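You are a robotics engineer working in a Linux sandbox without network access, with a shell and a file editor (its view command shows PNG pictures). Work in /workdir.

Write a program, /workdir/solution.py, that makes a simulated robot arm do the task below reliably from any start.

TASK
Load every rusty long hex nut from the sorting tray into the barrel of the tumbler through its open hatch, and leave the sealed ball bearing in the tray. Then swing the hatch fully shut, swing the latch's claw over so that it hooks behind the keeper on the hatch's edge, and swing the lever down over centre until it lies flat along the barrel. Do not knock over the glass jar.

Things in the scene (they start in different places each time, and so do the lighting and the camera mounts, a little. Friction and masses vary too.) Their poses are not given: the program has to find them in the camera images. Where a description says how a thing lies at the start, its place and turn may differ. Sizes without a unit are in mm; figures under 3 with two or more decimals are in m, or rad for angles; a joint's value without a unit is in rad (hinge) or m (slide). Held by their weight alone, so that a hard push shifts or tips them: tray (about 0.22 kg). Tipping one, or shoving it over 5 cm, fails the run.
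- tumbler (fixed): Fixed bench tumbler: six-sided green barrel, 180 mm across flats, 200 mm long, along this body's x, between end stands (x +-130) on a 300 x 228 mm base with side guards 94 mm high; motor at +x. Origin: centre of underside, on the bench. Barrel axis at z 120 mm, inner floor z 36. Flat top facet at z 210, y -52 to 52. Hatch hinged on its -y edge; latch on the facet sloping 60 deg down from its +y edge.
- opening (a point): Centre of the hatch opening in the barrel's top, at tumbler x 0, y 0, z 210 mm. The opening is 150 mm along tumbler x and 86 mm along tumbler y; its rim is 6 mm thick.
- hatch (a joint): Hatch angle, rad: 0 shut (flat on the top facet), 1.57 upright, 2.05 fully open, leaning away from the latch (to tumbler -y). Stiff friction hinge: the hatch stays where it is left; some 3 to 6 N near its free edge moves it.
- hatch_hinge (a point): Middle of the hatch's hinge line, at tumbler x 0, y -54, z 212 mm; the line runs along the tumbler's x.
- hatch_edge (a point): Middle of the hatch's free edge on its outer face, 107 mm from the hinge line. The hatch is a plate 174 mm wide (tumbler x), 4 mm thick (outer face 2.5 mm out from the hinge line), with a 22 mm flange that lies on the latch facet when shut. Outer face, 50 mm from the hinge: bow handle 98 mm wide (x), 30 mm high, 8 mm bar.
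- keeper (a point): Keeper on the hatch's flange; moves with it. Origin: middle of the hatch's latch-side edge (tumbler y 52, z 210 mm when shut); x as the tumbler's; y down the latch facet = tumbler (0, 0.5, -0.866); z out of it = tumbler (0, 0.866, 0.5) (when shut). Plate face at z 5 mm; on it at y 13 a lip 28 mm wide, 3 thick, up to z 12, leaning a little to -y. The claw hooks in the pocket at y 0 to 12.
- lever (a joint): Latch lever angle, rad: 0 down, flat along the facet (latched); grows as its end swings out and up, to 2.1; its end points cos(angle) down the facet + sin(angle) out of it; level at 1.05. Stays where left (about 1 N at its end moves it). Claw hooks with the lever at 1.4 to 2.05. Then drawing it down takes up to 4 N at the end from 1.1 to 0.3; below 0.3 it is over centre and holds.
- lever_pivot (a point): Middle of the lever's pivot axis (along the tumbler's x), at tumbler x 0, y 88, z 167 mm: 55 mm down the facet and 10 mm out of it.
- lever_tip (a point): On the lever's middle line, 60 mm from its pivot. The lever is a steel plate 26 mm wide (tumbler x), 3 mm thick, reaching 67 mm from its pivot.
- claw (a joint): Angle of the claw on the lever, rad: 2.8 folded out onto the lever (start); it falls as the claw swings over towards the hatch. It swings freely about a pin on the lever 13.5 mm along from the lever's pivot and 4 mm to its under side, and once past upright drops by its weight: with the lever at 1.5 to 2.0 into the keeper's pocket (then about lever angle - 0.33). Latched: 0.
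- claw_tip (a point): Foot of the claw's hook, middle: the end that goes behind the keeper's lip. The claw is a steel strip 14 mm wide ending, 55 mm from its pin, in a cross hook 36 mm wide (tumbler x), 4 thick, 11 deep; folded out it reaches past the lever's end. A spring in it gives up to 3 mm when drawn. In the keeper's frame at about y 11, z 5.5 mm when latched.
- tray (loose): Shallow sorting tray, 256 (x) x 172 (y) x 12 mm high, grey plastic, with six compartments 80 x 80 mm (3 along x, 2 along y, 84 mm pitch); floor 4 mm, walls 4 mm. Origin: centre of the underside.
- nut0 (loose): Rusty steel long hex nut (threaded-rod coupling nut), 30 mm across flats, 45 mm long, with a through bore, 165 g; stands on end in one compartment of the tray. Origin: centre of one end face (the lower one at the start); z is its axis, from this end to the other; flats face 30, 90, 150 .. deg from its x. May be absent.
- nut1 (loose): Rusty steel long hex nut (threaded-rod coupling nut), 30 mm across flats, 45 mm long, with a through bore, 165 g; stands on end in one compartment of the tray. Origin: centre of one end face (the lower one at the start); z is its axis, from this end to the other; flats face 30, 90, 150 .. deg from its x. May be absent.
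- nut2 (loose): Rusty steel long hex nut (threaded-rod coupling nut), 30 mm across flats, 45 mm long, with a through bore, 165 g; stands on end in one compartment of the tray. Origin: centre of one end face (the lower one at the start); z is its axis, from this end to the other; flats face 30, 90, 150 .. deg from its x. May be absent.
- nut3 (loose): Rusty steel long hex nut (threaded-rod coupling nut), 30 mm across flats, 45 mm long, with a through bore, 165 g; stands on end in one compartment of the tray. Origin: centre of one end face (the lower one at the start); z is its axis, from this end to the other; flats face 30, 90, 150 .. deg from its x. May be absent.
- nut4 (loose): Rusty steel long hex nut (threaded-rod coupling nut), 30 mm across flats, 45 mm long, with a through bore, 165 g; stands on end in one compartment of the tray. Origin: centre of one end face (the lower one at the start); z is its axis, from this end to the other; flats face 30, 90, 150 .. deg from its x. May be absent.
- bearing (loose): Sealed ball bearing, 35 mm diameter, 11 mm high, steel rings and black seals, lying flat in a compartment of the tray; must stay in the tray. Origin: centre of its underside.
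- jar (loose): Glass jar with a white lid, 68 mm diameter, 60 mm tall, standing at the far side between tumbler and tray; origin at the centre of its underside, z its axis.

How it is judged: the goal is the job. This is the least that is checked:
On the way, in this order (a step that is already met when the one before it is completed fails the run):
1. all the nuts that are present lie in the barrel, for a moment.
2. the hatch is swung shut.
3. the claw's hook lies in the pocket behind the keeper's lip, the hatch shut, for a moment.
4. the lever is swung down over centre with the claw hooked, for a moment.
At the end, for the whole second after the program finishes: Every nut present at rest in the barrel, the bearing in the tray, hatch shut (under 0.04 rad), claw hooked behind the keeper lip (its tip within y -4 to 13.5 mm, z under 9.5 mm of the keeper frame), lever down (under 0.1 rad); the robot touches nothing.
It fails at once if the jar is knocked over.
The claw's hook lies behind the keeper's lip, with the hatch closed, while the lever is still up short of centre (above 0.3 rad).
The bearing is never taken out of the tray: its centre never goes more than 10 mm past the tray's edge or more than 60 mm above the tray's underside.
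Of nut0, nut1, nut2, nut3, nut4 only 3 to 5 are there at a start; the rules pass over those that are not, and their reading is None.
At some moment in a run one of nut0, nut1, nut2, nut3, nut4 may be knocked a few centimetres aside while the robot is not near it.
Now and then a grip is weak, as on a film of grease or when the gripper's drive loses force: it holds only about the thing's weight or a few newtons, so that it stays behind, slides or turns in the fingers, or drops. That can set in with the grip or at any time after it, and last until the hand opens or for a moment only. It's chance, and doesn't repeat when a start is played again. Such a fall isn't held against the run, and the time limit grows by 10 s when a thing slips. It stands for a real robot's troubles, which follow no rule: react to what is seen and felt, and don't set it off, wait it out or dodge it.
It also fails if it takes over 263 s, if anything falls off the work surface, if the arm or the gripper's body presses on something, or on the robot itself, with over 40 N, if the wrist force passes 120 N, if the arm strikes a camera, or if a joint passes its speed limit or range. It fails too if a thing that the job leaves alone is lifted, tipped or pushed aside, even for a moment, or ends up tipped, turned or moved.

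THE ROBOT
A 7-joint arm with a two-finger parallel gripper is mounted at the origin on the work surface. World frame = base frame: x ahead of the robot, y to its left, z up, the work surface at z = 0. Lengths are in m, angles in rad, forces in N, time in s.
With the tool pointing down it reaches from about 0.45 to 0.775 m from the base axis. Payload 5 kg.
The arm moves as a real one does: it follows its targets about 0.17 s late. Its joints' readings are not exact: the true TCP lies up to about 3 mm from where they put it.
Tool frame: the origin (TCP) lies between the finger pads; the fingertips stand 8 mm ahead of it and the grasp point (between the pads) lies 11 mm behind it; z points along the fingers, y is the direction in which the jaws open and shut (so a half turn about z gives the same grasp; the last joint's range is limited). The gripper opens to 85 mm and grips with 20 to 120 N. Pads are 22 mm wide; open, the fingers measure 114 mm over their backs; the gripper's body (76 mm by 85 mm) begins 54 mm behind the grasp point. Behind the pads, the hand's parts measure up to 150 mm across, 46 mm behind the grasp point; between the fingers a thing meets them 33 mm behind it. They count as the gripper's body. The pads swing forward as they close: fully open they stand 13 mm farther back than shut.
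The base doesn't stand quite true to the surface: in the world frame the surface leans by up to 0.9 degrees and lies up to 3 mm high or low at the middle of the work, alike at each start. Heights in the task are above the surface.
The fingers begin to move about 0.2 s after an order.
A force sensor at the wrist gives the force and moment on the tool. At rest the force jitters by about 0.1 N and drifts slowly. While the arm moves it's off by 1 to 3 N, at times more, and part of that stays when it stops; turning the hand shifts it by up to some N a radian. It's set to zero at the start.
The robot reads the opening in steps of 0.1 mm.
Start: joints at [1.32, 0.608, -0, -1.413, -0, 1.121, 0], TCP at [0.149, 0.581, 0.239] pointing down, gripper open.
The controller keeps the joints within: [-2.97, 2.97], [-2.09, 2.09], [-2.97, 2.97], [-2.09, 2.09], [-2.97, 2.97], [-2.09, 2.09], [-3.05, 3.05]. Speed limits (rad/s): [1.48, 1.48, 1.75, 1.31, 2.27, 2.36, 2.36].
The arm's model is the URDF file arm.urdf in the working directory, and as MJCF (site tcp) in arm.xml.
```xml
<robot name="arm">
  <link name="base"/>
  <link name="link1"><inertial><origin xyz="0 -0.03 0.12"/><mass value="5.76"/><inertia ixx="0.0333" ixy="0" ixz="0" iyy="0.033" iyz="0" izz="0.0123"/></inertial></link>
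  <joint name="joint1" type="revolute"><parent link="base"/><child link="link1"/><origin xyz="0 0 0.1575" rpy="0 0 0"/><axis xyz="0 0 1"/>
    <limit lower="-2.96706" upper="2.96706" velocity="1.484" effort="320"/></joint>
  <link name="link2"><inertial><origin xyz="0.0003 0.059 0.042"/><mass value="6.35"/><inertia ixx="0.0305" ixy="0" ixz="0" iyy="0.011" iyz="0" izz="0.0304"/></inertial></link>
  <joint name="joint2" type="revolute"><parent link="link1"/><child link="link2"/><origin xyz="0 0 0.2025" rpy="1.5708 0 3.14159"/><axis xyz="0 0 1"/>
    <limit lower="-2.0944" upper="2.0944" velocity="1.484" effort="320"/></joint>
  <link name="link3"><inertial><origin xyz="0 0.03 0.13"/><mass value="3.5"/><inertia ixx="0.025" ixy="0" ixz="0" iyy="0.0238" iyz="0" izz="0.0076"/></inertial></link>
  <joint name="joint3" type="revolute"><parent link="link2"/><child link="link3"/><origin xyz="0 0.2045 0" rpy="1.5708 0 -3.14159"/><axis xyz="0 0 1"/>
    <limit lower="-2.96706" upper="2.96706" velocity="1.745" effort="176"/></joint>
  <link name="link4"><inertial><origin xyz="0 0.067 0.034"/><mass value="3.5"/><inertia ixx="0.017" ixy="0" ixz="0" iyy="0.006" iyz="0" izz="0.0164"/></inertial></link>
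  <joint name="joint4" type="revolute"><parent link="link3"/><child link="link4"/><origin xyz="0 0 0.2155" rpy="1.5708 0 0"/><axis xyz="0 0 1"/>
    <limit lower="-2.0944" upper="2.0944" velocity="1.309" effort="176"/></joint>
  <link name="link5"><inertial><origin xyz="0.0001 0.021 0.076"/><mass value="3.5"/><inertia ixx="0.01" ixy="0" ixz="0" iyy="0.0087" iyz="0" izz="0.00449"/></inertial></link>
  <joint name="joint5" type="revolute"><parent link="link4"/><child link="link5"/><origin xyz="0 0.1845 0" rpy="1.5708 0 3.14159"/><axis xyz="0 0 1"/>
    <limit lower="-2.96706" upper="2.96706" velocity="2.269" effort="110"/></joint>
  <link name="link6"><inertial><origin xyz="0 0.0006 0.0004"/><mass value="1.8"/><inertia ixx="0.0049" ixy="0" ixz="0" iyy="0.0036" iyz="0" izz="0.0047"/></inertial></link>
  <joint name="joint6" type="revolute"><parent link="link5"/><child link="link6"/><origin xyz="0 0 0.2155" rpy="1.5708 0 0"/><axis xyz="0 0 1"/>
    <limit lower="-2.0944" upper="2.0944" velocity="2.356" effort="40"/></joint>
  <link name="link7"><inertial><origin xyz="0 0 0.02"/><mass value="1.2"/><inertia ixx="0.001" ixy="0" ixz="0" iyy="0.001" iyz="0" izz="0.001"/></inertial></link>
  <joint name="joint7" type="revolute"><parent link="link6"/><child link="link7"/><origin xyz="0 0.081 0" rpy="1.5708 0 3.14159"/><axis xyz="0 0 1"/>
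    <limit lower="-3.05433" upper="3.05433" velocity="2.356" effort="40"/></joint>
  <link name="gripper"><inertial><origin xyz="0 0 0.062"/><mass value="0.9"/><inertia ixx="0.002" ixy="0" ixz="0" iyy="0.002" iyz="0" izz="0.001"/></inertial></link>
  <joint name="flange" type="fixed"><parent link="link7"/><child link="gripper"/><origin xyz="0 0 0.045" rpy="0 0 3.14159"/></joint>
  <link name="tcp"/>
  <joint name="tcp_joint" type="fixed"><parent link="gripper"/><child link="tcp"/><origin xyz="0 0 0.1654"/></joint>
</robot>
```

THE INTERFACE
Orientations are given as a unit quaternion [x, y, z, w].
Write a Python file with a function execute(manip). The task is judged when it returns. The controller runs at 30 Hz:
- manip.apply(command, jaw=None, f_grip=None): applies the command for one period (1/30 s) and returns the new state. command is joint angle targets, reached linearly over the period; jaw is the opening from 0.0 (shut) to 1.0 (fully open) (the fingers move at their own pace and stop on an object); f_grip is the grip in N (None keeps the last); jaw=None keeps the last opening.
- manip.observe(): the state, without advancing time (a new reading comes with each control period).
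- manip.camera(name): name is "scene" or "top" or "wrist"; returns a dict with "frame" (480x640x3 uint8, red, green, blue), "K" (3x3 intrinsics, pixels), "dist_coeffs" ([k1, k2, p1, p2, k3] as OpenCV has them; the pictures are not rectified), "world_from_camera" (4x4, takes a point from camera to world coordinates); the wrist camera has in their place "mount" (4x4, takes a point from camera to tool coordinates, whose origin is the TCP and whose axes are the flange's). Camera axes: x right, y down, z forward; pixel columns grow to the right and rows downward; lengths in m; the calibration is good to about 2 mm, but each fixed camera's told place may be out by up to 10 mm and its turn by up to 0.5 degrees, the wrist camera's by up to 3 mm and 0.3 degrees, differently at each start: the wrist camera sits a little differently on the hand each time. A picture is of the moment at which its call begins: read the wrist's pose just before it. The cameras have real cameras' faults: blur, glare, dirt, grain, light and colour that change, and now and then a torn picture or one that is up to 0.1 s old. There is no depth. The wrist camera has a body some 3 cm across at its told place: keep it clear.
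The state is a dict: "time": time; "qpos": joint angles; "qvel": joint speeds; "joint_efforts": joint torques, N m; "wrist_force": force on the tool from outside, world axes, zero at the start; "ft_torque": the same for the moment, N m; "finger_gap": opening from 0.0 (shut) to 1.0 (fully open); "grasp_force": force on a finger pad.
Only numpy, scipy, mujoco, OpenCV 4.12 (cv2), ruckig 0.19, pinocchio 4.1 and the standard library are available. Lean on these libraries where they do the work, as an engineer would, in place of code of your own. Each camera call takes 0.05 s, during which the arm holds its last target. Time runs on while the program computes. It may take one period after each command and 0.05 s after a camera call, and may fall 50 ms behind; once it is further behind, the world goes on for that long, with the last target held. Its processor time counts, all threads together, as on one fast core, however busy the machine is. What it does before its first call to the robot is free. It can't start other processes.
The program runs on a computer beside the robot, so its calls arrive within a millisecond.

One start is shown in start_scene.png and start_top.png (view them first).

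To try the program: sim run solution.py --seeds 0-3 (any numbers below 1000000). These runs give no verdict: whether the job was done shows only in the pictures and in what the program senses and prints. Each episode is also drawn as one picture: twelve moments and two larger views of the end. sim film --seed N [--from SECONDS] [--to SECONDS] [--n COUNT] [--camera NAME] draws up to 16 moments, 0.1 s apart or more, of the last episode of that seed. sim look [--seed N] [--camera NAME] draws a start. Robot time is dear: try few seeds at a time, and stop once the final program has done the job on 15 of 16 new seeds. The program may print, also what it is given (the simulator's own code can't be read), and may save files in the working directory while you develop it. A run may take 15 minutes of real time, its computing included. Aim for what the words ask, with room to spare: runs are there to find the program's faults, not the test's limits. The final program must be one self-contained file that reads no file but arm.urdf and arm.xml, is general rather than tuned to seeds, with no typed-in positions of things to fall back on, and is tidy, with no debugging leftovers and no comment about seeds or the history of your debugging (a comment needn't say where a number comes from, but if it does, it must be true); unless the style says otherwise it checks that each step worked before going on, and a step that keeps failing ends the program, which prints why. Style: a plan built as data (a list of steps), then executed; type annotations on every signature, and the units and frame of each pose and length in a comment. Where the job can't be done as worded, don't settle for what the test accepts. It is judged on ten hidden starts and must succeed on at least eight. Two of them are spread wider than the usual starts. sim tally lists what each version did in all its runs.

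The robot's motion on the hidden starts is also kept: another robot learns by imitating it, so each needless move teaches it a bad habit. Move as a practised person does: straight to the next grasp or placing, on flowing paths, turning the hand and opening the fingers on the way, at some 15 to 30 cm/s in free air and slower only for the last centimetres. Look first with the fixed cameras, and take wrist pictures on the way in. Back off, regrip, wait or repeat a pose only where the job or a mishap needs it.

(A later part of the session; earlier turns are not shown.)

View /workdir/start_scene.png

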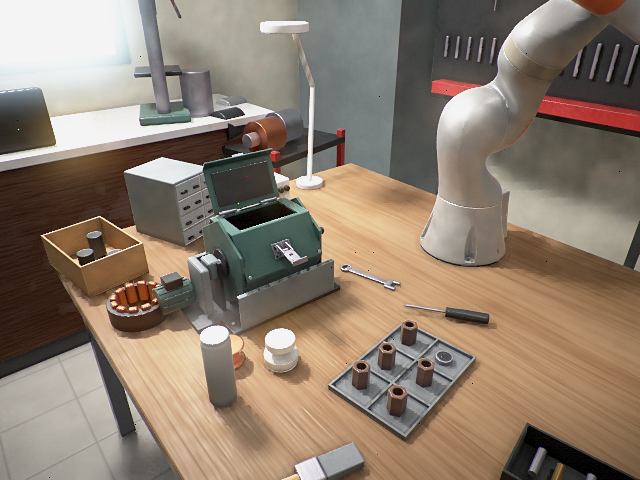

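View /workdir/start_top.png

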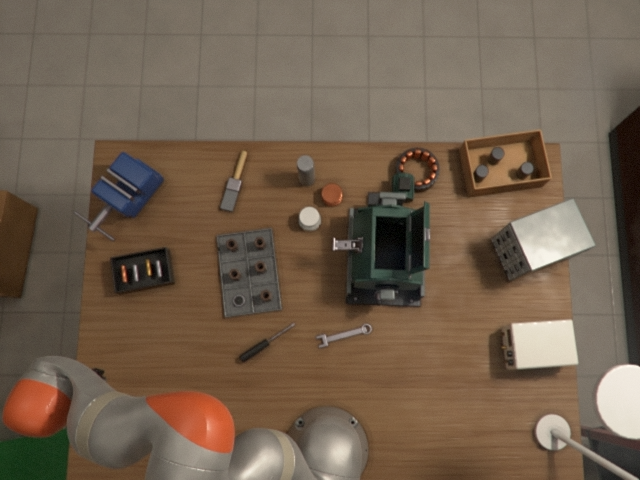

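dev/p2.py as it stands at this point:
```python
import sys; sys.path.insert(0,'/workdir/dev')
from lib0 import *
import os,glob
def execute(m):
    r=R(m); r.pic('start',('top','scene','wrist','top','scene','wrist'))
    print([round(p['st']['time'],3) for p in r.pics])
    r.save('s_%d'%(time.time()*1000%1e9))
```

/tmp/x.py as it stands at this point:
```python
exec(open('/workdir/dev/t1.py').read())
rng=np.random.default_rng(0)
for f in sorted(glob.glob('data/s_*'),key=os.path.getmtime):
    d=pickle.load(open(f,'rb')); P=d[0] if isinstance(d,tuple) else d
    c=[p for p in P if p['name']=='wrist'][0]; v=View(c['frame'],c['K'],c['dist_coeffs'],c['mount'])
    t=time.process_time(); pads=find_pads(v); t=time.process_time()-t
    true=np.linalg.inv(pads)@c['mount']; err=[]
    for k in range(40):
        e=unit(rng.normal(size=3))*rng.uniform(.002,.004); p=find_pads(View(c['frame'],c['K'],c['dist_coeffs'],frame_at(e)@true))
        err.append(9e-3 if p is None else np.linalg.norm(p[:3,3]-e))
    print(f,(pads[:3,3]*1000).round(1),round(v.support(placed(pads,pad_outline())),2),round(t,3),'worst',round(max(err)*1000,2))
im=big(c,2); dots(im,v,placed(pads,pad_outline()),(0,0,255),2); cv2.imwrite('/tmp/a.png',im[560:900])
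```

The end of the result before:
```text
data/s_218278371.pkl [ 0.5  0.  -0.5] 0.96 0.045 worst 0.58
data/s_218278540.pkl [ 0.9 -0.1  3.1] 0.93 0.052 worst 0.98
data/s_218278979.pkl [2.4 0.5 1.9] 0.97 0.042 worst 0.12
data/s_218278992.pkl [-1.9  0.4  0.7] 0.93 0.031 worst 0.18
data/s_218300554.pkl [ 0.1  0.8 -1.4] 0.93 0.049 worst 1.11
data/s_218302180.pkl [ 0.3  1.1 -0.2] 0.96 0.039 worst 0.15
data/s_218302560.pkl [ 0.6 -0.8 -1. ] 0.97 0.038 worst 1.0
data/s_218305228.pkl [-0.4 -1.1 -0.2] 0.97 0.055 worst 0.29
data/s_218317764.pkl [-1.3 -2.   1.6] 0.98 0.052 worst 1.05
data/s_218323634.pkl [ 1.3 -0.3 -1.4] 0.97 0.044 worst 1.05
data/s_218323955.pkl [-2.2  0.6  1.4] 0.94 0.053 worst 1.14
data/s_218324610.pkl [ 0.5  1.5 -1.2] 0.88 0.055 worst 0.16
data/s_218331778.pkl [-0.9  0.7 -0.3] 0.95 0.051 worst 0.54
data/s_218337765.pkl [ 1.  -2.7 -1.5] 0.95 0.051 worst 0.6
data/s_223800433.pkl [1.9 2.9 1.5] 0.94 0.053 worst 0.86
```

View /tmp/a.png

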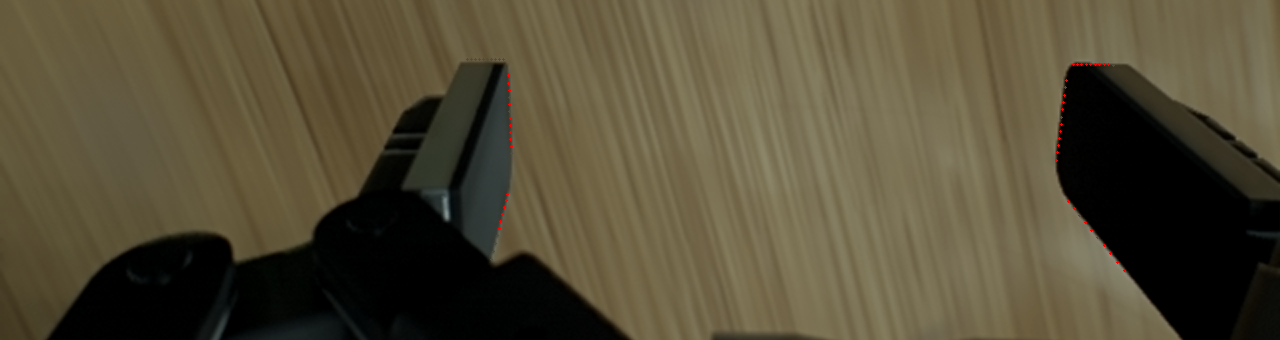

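```bash
cd /workdir && touch /tmp/mark && sim run dev/p2.py --seeds 400-423 | tail -1; cat > /tmp/x.py <<'E'
exec(open('/workdir/dev/t1.py').read())
class M:
    def __init__(s,P): s.P=P
    def observe(s): return s.P[0]['st']
    def camera(s,n): return [p for p in s.P if p['name']==n][0]
ims=[]
for f in sorted(glob.glob('data/s_*'),key=os.path.getmtime):
    if os.path.getmtime(f)<os.path.getmtime('/tmp/mark'): continue
    d=pickle.load(open(f,'rb')); P=d[0] if isinstance(d,tuple) else d
    j=Job(Robot(M(P)))
    try: j.survey()
    except StepFailed as e: print(f,e); continue
    top,sc=j.first_views['top'],j.first_views['scene']
    print(len(ims),f,len(j.nuts),j.tumbler[:2,3],round(yaw_of(j.tumbler),2),j.tray[:2,3],round(yaw_of(j.tray),2),(j.robot.mount_error[:3,3]*1e3).round(1),round(sc.support(placed(j.scene_tumbler,tumbler_outline(sc,j.scene_tumbler))),2),round(sc.support(placed(j.trays['scene'],tray_outline())),2))
    im=cv2.resize(top.rgb[...,::-1],None,fx=2,fy=2,interpolation=cv2.INTER_CUBIC)
    dots(im,top,placed(j.tumbler,opening_outline(np.array([0,0,1]))),(0,0,255),2); dots(im,top,placed(j.tray,tray_outline())[::3],(255,0,0),2)
    for p,col in [(n.centre,(0,255,0)) for n in j.nuts]+[(j.jar,(255,0,255))]:
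        cv2.circle(im,tuple((top.project(p[None])[0]*2).astype(int).tolist()),18,col,1)
    c=(top.project(((j.tumbler+j.tray)[:3,3]/2)[None])[0]*2).astype(int)
    im=im[c[1]-160:c[1]+140,c[0]-230:c[0]+250].copy(); cv2.putText(im,str(len(ims)),(5,25),0,.8,(0,255,255),2); ims.append(im)
while len(ims)%4: ims.append(ims[0]*0)
cv2.imwrite('/tmp/a.png',np.vstack([np.hstack(ims[i:i+4]) for i in range(0,len(ims),4)]))
E
python /tmp/x.py
```

View /tmp/a.png

```text
24 run
0 data/s_223888240.pkl 5 [ 0.549 -0.17 ] 0.14 [0.557 0.269] 0.1 [-2.4  0.5  0.7] 0.66 0.77
1 data/s_223888940.pkl 5 [ 0.542 -0.148] -0.1 [0.559 0.264] -0.08 [-1.2 -1.8 -0.8] 0.79 0.77
2 data/s_223889239.pkl 5 [ 0.524 -0.204] -0.13 [0.566 0.174] -0.09 [ 0.6 -0.9 -0.1] 0.83 0.7
3 data/s_223890127.pkl 5 [ 0.559 -0.175] -0.16 [0.52  0.325] -0.02 [ 0.8 -0.1 -2.6] 0.8 0.72
4 data/s_223911151.pkl 5 [ 0.561 -0.201] 0.16 [0.514 0.273] -0.01 [-0.6 -0.9  0.8] 0.78 0.66
5 data/s_223911527.pkl 3 [ 0.451 -0.134] -0.06 [0.485 0.193] 0.06 [-1.6 -2.4  0.4] 0.75 0.67
6 data/s_223912761.pkl 3 [ 0.558 -0.131] -0.06 [0.529 0.177] -0.03 [-1.4 -1.4 -2. ] 0.85 0.78
7 data/s_223913444.pkl 4 [ 0.574 -0.191] 0.05 [0.415 0.321] -0.03 [-2.4  0.5  0.8] 0.71 0.54
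8 data/s_223929552.pkl 3 [ 0.542 -0.195] -0.18 [0.493 0.261] 0.06 [0.6 2.2 0.4] 0.85 0.75
9 data/s_223932786.pkl 4 [ 0.547 -0.151] -0.07 [0.51  0.235] 0.04 [ 2.3 -0.5 -0.4] 0.77 0.65
10 data/s_223934899.pkl 4 [ 0.556 -0.156] -0.09 [0.52 0.3 ] 0.03 [ 2.   0.2 -1.2] 0.8 0.7
11 data/s_223937208.pkl 3 [ 0.563 -0.15 ] -1.16 [0.487 0.175] 0.09 [0.8 0.3 1.7] 0.28 0.73
12 data/s_223948429.pkl 3 [ 0.544 -0.151] -0.17 [0.536 0.294] -0.12 [-1.5  1.2  1.1] 0.77 0.77
13 data/s_223949780.pkl 3 [ 0.579 -0.188] 0.07 [0.582 0.222] -0.04 [-0.8  1.3 -1.5] 0.73 0.79
14 data/s_223952094.pkl 5 [ 0.537 -0.158] -0.0 [0.527 0.286] 0.02 [0.2 1.1 0.1] 0.7 0.69
15 data/s_223955521.pkl 4 [ 0.563 -0.145] 0.02 [0.549 0.236] 0.12 [-1.9  1.6 -2.3] 0.8 0.72
16 data/s_223966377.pkl 4 [ 0.472 -0.291] -0.03 [0.505 0.118] -0.06 [ 0.7 -1.2  0.8] 0.72 0.68
17 data/s_223968666.pkl 3 [ 0.568 -0.156] -0.04 [0.419 0.31 ] 0.09 [-1.3 -0.1 -2.5] 0.8 0.81
18 data/s_223971019.pkl 4 [ 0.473 -0.165] -0.18 [0.451 0.325] -0.09 [-2.1  0.8 -1.7] 0.69 0.69
19 data/s_223975756.pkl 3 [ 0.579 -0.142] -0.12 [0.47  0.269] -0.03 [-1.8 -1.1 -2.1] 0.75 0.78
20 data/s_223985130.pkl 4 [ 0.541 -0.116] -0.02 [0.504 0.23 ] -0.01 [-0.4 -0.2  1.3] 0.75 0.75
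21 data/s_223987863.pkl 3 [ 0.542 -0.192] -0.19 [0.459 0.206] 0.03 [ 0.9  0.2 -2. ] 0.88 0.76
22 data/s_223988717.pkl 3 [ 0.539 -0.139] -0.11 [0.435 0.324] 0.07 [-0.1  2.  -0.2] 0.83 0.71
23 data/s_223993502.pkl 3 [ 0.508 -0.24 ] 0.19 [0.552 0.195] 0.13 [-0.3  1.4  0.6] 0.71 0.8
```

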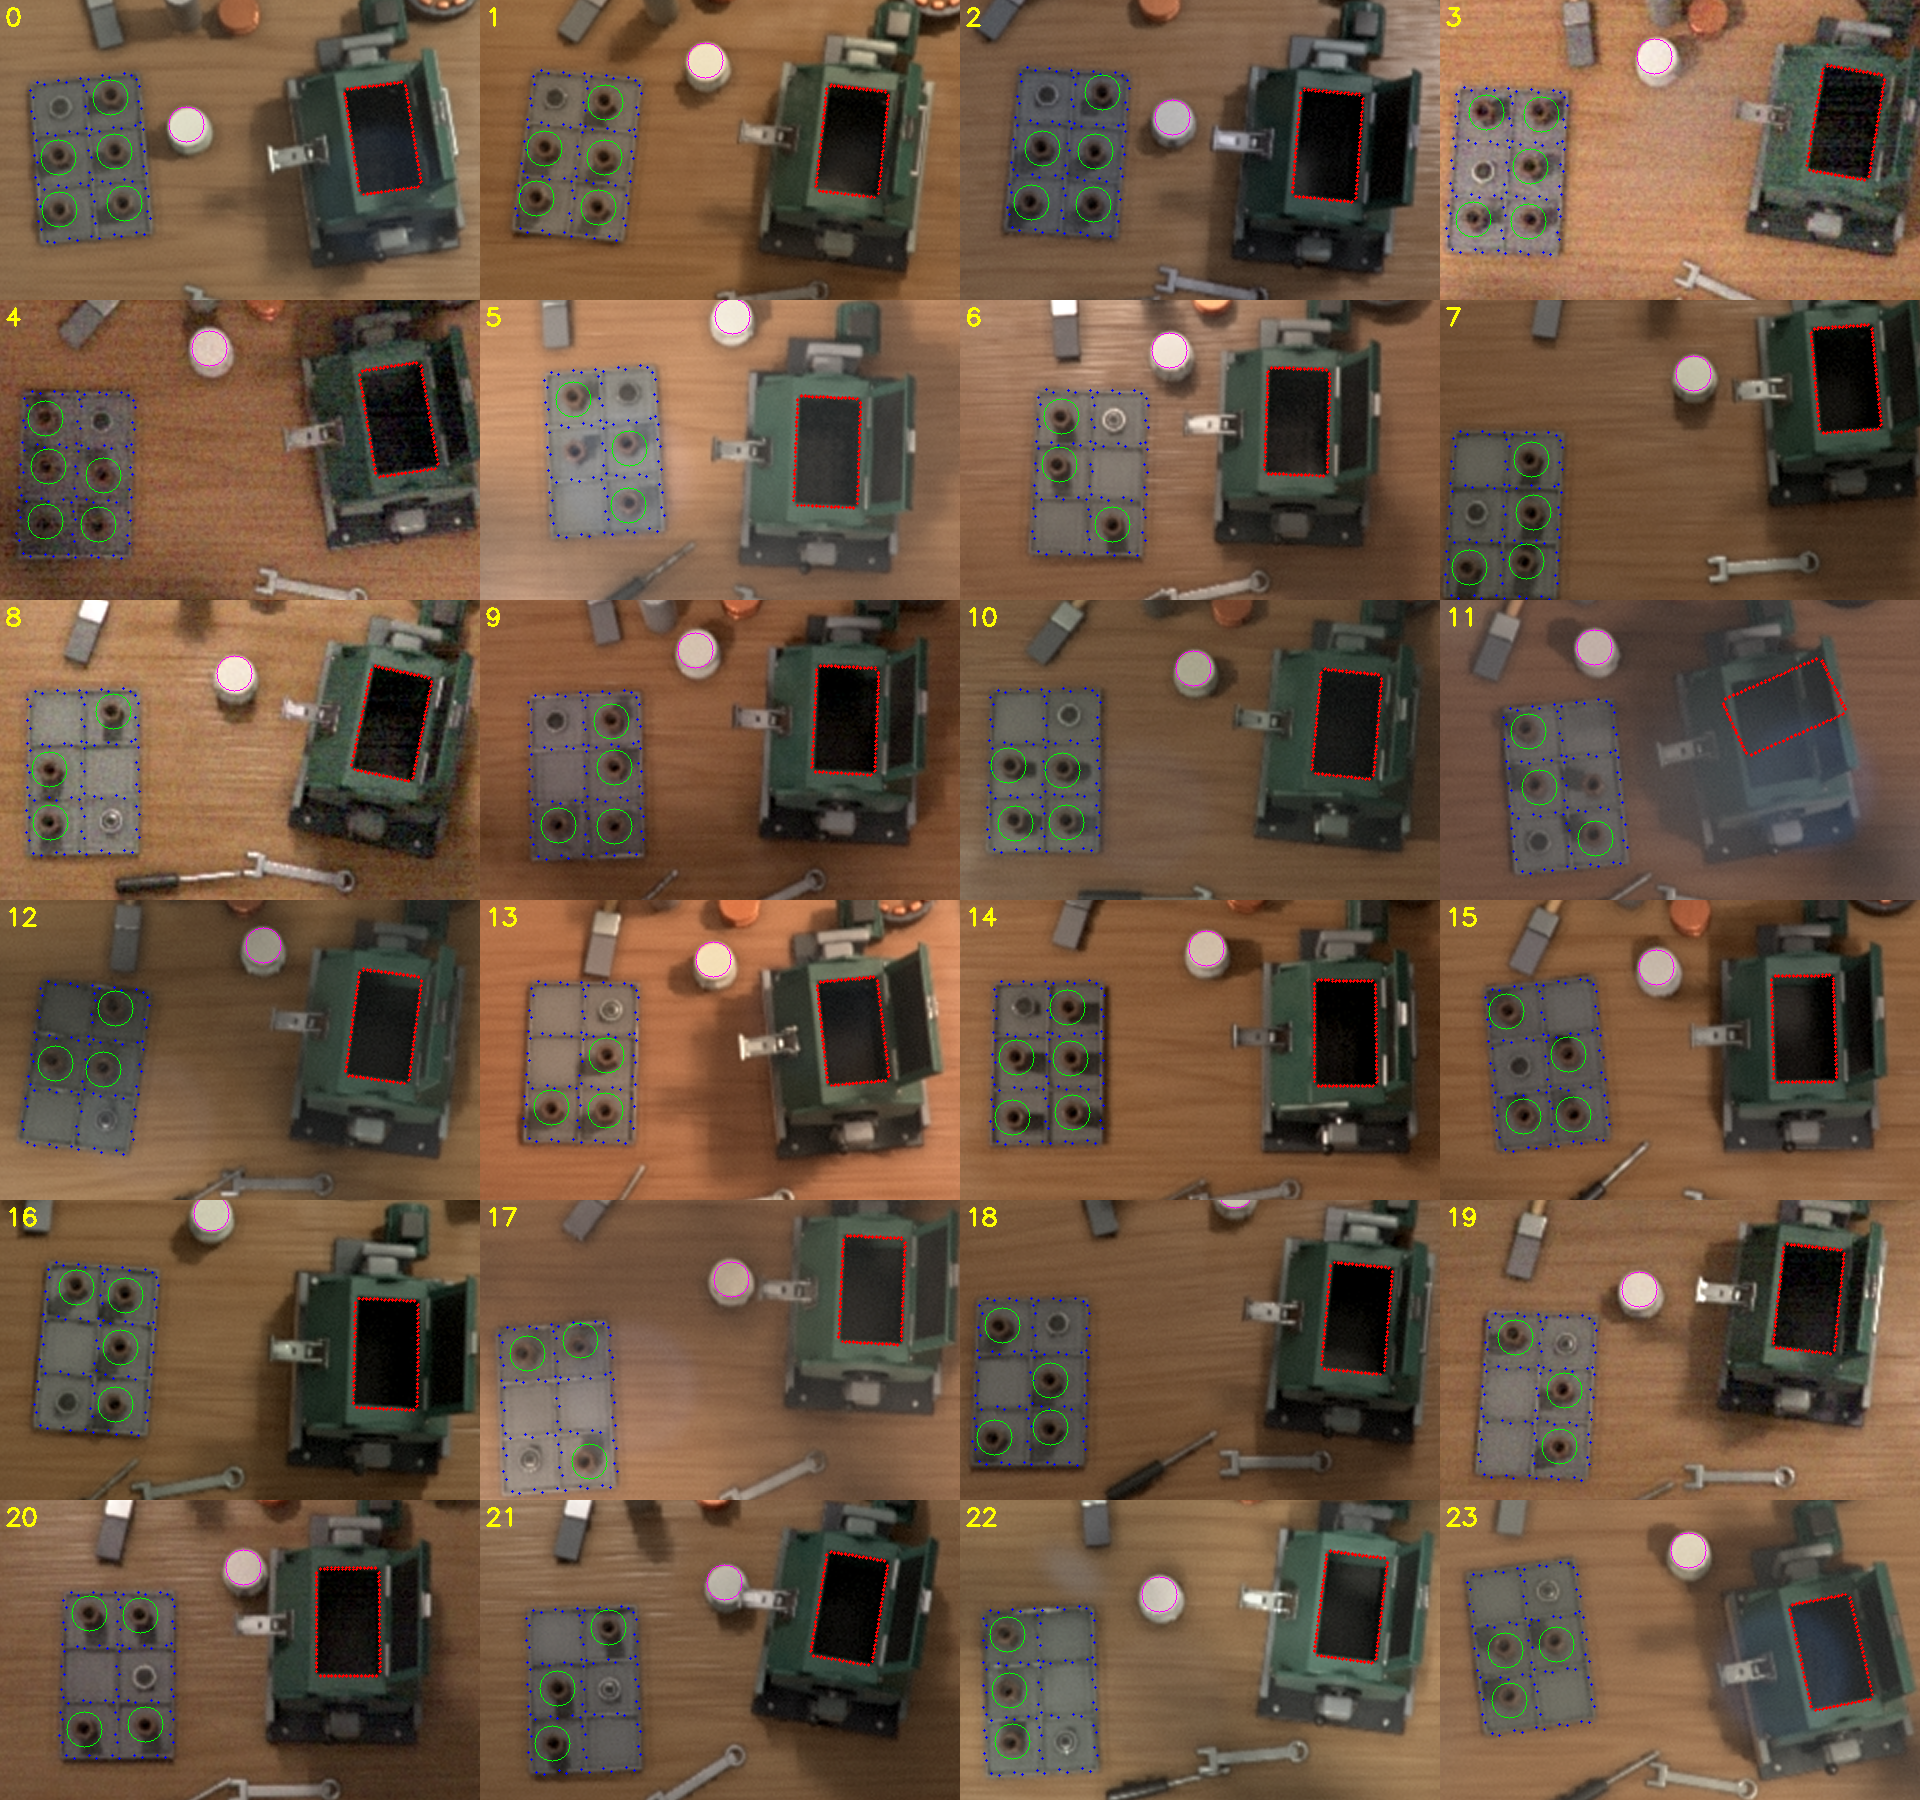

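```bash
cd /workdir && cat > /tmp/x.py <<'E'
exec(open('/workdir/dev/t1.py').read())
def views(f):
    d=pickle.load(open(f,'rb')); P=d[0] if isinstance(d,tuple) else d
    return [View(c['frame'],c['K'],c['dist_coeffs'],c['world_from_camera']) for c in ([p for p in P if p['name']==n][0] for n in ('top','scene'))]
def rustmap(view,tray):
    rust, weight = 0.0, 1e-6
    grey, wood = tray_and_wood(view, tray)
    eye = to_inner(tray, view.frame[:3, 3])
    for height in (0.012, 0.024, 0.036):
        chart = Chart(view, tray @ frame_at((0, 0, height)), TRAY_HALF, 0.003)
        behind = eye[:2] + (chart.xy - eye[:2]) * (eye[2] - TRAY_HEIGHT) / (eye[2] - height)
        on_tray = (np.abs(behind) < np.subtract(TRAY_HALF, 0.006)).all(-1) * 1.0
        warm = np.clip((chart.warmth - grey) / (wood - grey), -0.2, 1)
        rust += cv2.GaussianBlur(warm * on_tray, (0, 0), 2); weight += cv2.GaussianBlur(on_tray, (0, 0), 2)
    return rust,weight,chart,wood-grey
if __name__=='__main__':
  for f in sorted(glob.glob('data/s_*')):
    top,sc=views(f)
    tr=fit_frame([(top, tray_outline())], find_tray(top), ON_BENCH, (2, 2)); ts=locate(sc, tray_outline(), tr,TRAY_HEIGHT, TRAY_HALF, ON_BENCH)
    out=[f[9:-4]]
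    def diff(a,b): return f"{np.linalg.norm((a-b)[:2,3])*1e3:4.0f} {wrap(yaw_of(a)-yaw_of(b)):5.2f}"
    try: out.append('tray '+diff(find_tray(sc),tr))
    except StepFailed: out.append('tray none')
    tu=find_tumbler(top,tr); out.append(f"top {top.support(placed(tu,opening_outline(to_inner(tu,top.frame[:3,3])))):.2f}")
    try: s=find_tumbler(sc,ts); out.append('tum '+diff(s,tu)+f" {sc.support(placed(s,tumbler_outline(sc,s))):.2f}")
    except StepFailed: out.append('tum none')
    (a,wa,ch,ca),(b,wb,_,cb)=rustmap(top,tr),rustmap(sc,ts)
    inside = (np.abs(ch.xy) < np.subtract(TRAY_HALF, 0.016)).all(-1); m=(a+b)/(wa+wb)*inside
    out.append(f"c {ca:.2f} {cb:.2f} |"+' '.join(f"{m[p]:.2f}({(a/wa)[p]:.1f},{(b/wb)[p]:.1f})" for p in peaks(m,21,.08)))
    print(*out)
E
cp /tmp/x.py dev/surv.py; python /tmp/x.py
```

```text
8278371 tray   15  0.00 top 0.97 tum   16 -0.05 0.75 c 0.46 0.52 |0.71(0.6,0.8) 0.70(0.6,0.8) 0.69(0.6,0.8) 0.67(0.5,0.8)
8278540 tray    3  0.01 top 0.96 tum   16  0.00 0.78 c 0.49 0.39 |0.71(0.6,0.8) 0.71(0.6,0.8) 0.71(0.6,0.8) 0.65(0.7,0.6) 0.62(0.6,0.6)
8278979 tray    4  0.03 top 0.97 tum   14 -0.01 0.66 c 0.41 0.48 |0.65(0.5,0.8) 0.62(0.5,0.8) 0.57(0.4,0.7)
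8278992 tray   18 -0.00 top 0.98 tum   27 -0.00 0.64 c 0.48 0.48 |0.73(0.6,0.8) 0.72(0.6,0.8) 0.71(0.5,0.9) 0.65(0.5,0.8) 0.65(0.4,0.9)
8300554 tray   13  0.03 top 0.95 tum   10 -0.01 0.73 c 0.52 0.39 |0.65(0.7,0.6) 0.56(0.6,0.5) 0.51(0.5,0.5) 0.09(0.1,0.0)
8302180 tray   17 -0.01 top 0.96 tum   16 -0.05 0.66 c 0.38 0.45 |0.66(0.5,0.8) 0.66(0.6,0.8) 0.65(0.6,0.7) 0.57(0.5,0.6) 0.35(0.3,0.4)
8302560 tray    7 -0.02 top 0.97 tum    9 -0.02 0.74 c 0.51 0.51 |0.67(0.6,0.7) 0.65(0.6,0.7) 0.65(0.6,0.7) 0.61(0.5,0.7)
8305228 tray   13 -0.01 top 0.95 tum    6 -0.04 0.76 c 0.56 0.44 |0.63(0.5,0.7) 0.63(0.5,0.7) 0.61(0.5,0.7) 0.56(0.5,0.6) 0.54(0.5,0.6)
8317764 tray    7  0.00 top 0.93 tum    6 -0.01 0.77 c 0.48 0.44 |0.60(0.6,0.6) 0.57(0.5,0.6) 0.50(0.5,0.5) 0.50(0.5,0.5)
8323634 tray    8  0.02 top 0.95 tum    4  0.02 0.77 c 0.53 0.48 |0.56(0.6,0.5) 0.52(0.6,0.5) 0.51(0.5,0.5)
8323955 tray   17 -0.01 top 0.93 tum   14 -0.00 0.84 c 0.43 0.42 |0.54(0.3,0.7) 0.51(0.3,0.7) 0.46(0.3,0.6)
8324610 tray   17 -0.04 top 0.97 tum   20 -0.01 0.74 c 0.41 0.49 |0.61(0.5,0.8) 0.60(0.4,0.8) 0.37(0.1,0.7)
8331778 tray    8 -0.01 top 0.96 tum   33 -0.57 0.14 c 0.51 0.52 |0.62(0.4,0.8) 0.61(0.5,0.8) 0.59(0.5,0.7) 0.58(0.5,0.7) 0.55(0.4,0.7)
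8337765 tray    5 -0.02 top 0.97 tum    9 -0.01 0.79 c 0.53 0.49 |0.53(0.5,0.6) 0.50(0.5,0.5) 0.49(0.5,0.5)
3800433 tray   11 -0.00 top 0.97 tum   11 -0.41 0.23 c 0.55 0.51 |0.61(0.5,0.8) 0.59(0.5,0.7) 0.58(0.5,0.7) 0.57(0.5,0.6) 0.53(0.5,0.6)
3888240 tray    9 -0.01 top 0.96 tum    8 -0.01 0.65 c 0.43 0.48 |0.58(0.5,0.7) 0.57(0.5,0.7) 0.57(0.5,0.7) 0.53(0.5,0.6) 0.53(0.4,0.6)
3888940 tray    6 -0.01 top 0.95 tum    3 -0.04 0.70 c 0.48 0.45 |0.67(0.6,0.8) 0.65(0.6,0.7) 0.64(0.6,0.7) 0.64(0.5,0.7) 0.60(0.5,0.7)
3889239 tray   12  0.00 top 0.97 tum   11 -0.01 0.78 c 0.51 0.50 |0.59(0.5,0.7) 0.57(0.5,0.6) 0.56(0.5,0.6) 0.56(0.5,0.6) 0.52(0.5,0.5)
3890127 tray   21  0.02 top 0.95 tum   23 -0.00 0.72 c 0.46 0.50 |0.65(0.7,0.6) 0.62(0.6,0.6) 0.61(0.5,0.7) 0.55(0.4,0.7) 0.53(0.4,0.7) 0.09(0.1,0.0)
3911151 tray   18  0.01 top 0.93 tum   15 -0.02 0.78 c 0.49 0.34 |0.67(0.7,0.6) 0.61(0.6,0.6) 0.58(0.6,0.6) 0.52(0.5,0.6) 0.44(0.3,0.5)
3911527 tray   21 -0.00 top 0.97 tum   32 -0.02 0.73 c 0.48 0.47 |0.33(0.2,0.5) 0.31(0.5,0.1) 0.29(0.1,0.5) 0.21(0.1,0.3) 0.09(0.2,0.0)
3912761 tray   14 -0.03 top 0.98 tum    9 -0.03 0.78 c 0.35 0.48 |0.77(0.7,0.9) 0.69(0.5,0.9) 0.68(0.5,0.8)
3913444 tray   10 -0.00 top 0.98 tum   15  0.01 0.68 c 0.47 0.43 |0.67(0.6,0.8) 0.63(0.5,0.7) 0.59(0.5,0.7) 0.57(0.5,0.6)
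3929552 tray   25 -0.03 top 0.96 tum   20  0.00 0.83 c 0.49 0.52 |0.73(0.7,0.8) 0.66(0.5,0.8) 0.61(0.4,0.8)
3932786 tray   20 -0.01 top 0.96 tum   25 -0.01 0.75 c 0.55 0.40 |0.54(0.6,0.5) 0.48(0.5,0.5) 0.42(0.5,0.4) 0.37(0.4,0.3)
3934899 tray   27 -0.00 top 0.97 tum   35 -0.02 0.77 c 0.34 0.48 |0.53(0.4,0.7) 0.53(0.4,0.7) 0.48(0.3,0.7) 0.47(0.3,0.7)
3937208 tray   15  0.03 top 0.34 tum none c 0.34 0.27 |0.31(0.3,0.3) 0.31(0.3,0.3) 0.29(0.3,0.3) 0.25(0.3,0.2)
3948429 tray   10 -0.02 top 0.92 tum   16 -0.00 0.71 c 0.47 0.25 |0.50(0.4,0.6) 0.50(0.3,0.7) 0.38(0.2,0.6)
3949780 tray   10  0.01 top 0.97 tum    6  0.01 0.71 c 0.50 0.50 |0.57(0.5,0.6) 0.53(0.5,0.6) 0.50(0.5,0.5)
3952094 tray    6  0.01 top 0.98 tum   11 -0.01 0.72 c 0.50 0.50 |0.71(0.6,0.8) 0.67(0.6,0.7) 0.62(0.5,0.7) 0.62(0.5,0.7) 0.61(0.5,0.7)
3955521 tray    4 -0.00 top 0.98 tum    6 -0.01 0.77 c 0.56 0.41 |0.68(0.6,0.8) 0.67(0.6,0.8) 0.63(0.6,0.7) 0.63(0.6,0.7) 0.09(0.1,0.1)
3966377 tray   15 -0.00 top 0.95 tum   17 -0.05 0.70 c 0.52 0.44 |0.54(0.5,0.5) 0.53(0.5,0.5) 0.51(0.5,0.5) 0.49(0.5,0.4)
3968666 tray   10  0.00 top 0.96 tum   26 -0.02 0.79 c 0.35 0.36 |0.47(0.4,0.6) 0.46(0.4,0.5) 0.26(0.1,0.5)
3971019 tray    7  0.03 top 0.97 tum   10 -0.05 0.68 c 0.50 0.48 |0.66(0.5,0.8) 0.65(0.5,0.8) 0.65(0.6,0.7) 0.64(0.6,0.7)
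3975756 tray   11 -0.03 top 0.96 tum   15 -0.04 0.73 c 0.47 0.47 |0.61(0.7,0.6) 0.60(0.5,0.7) 0.55(0.5,0.6)
3985130 tray   17  0.01 top 0.97 tum   26 -0.14 0.63 c 0.42 0.48 |0.83(0.7,0.9) 0.78(0.6,0.9) 0.75(0.6,0.9) 0.75(0.6,0.9)
3987863 tray   11 -0.00 top 0.97 tum   11 -0.02 0.86 c 0.47 0.49 |0.67(0.6,0.7) 0.67(0.6,0.7) 0.65(0.5,0.8)
3988717 tray   10 -0.01 top 0.95 tum    8  0.02 0.81 c 0.44 0.38 |0.66(0.5,0.8) 0.63(0.5,0.7) 0.63(0.5,0.7)
3993502 tray   11 -0.01 top 0.93 tum   26 -0.02 0.70 c 0.43 0.33 |0.38(0.3,0.4) 0.32(0.3,0.3) 0.31(0.3,0.3)
```

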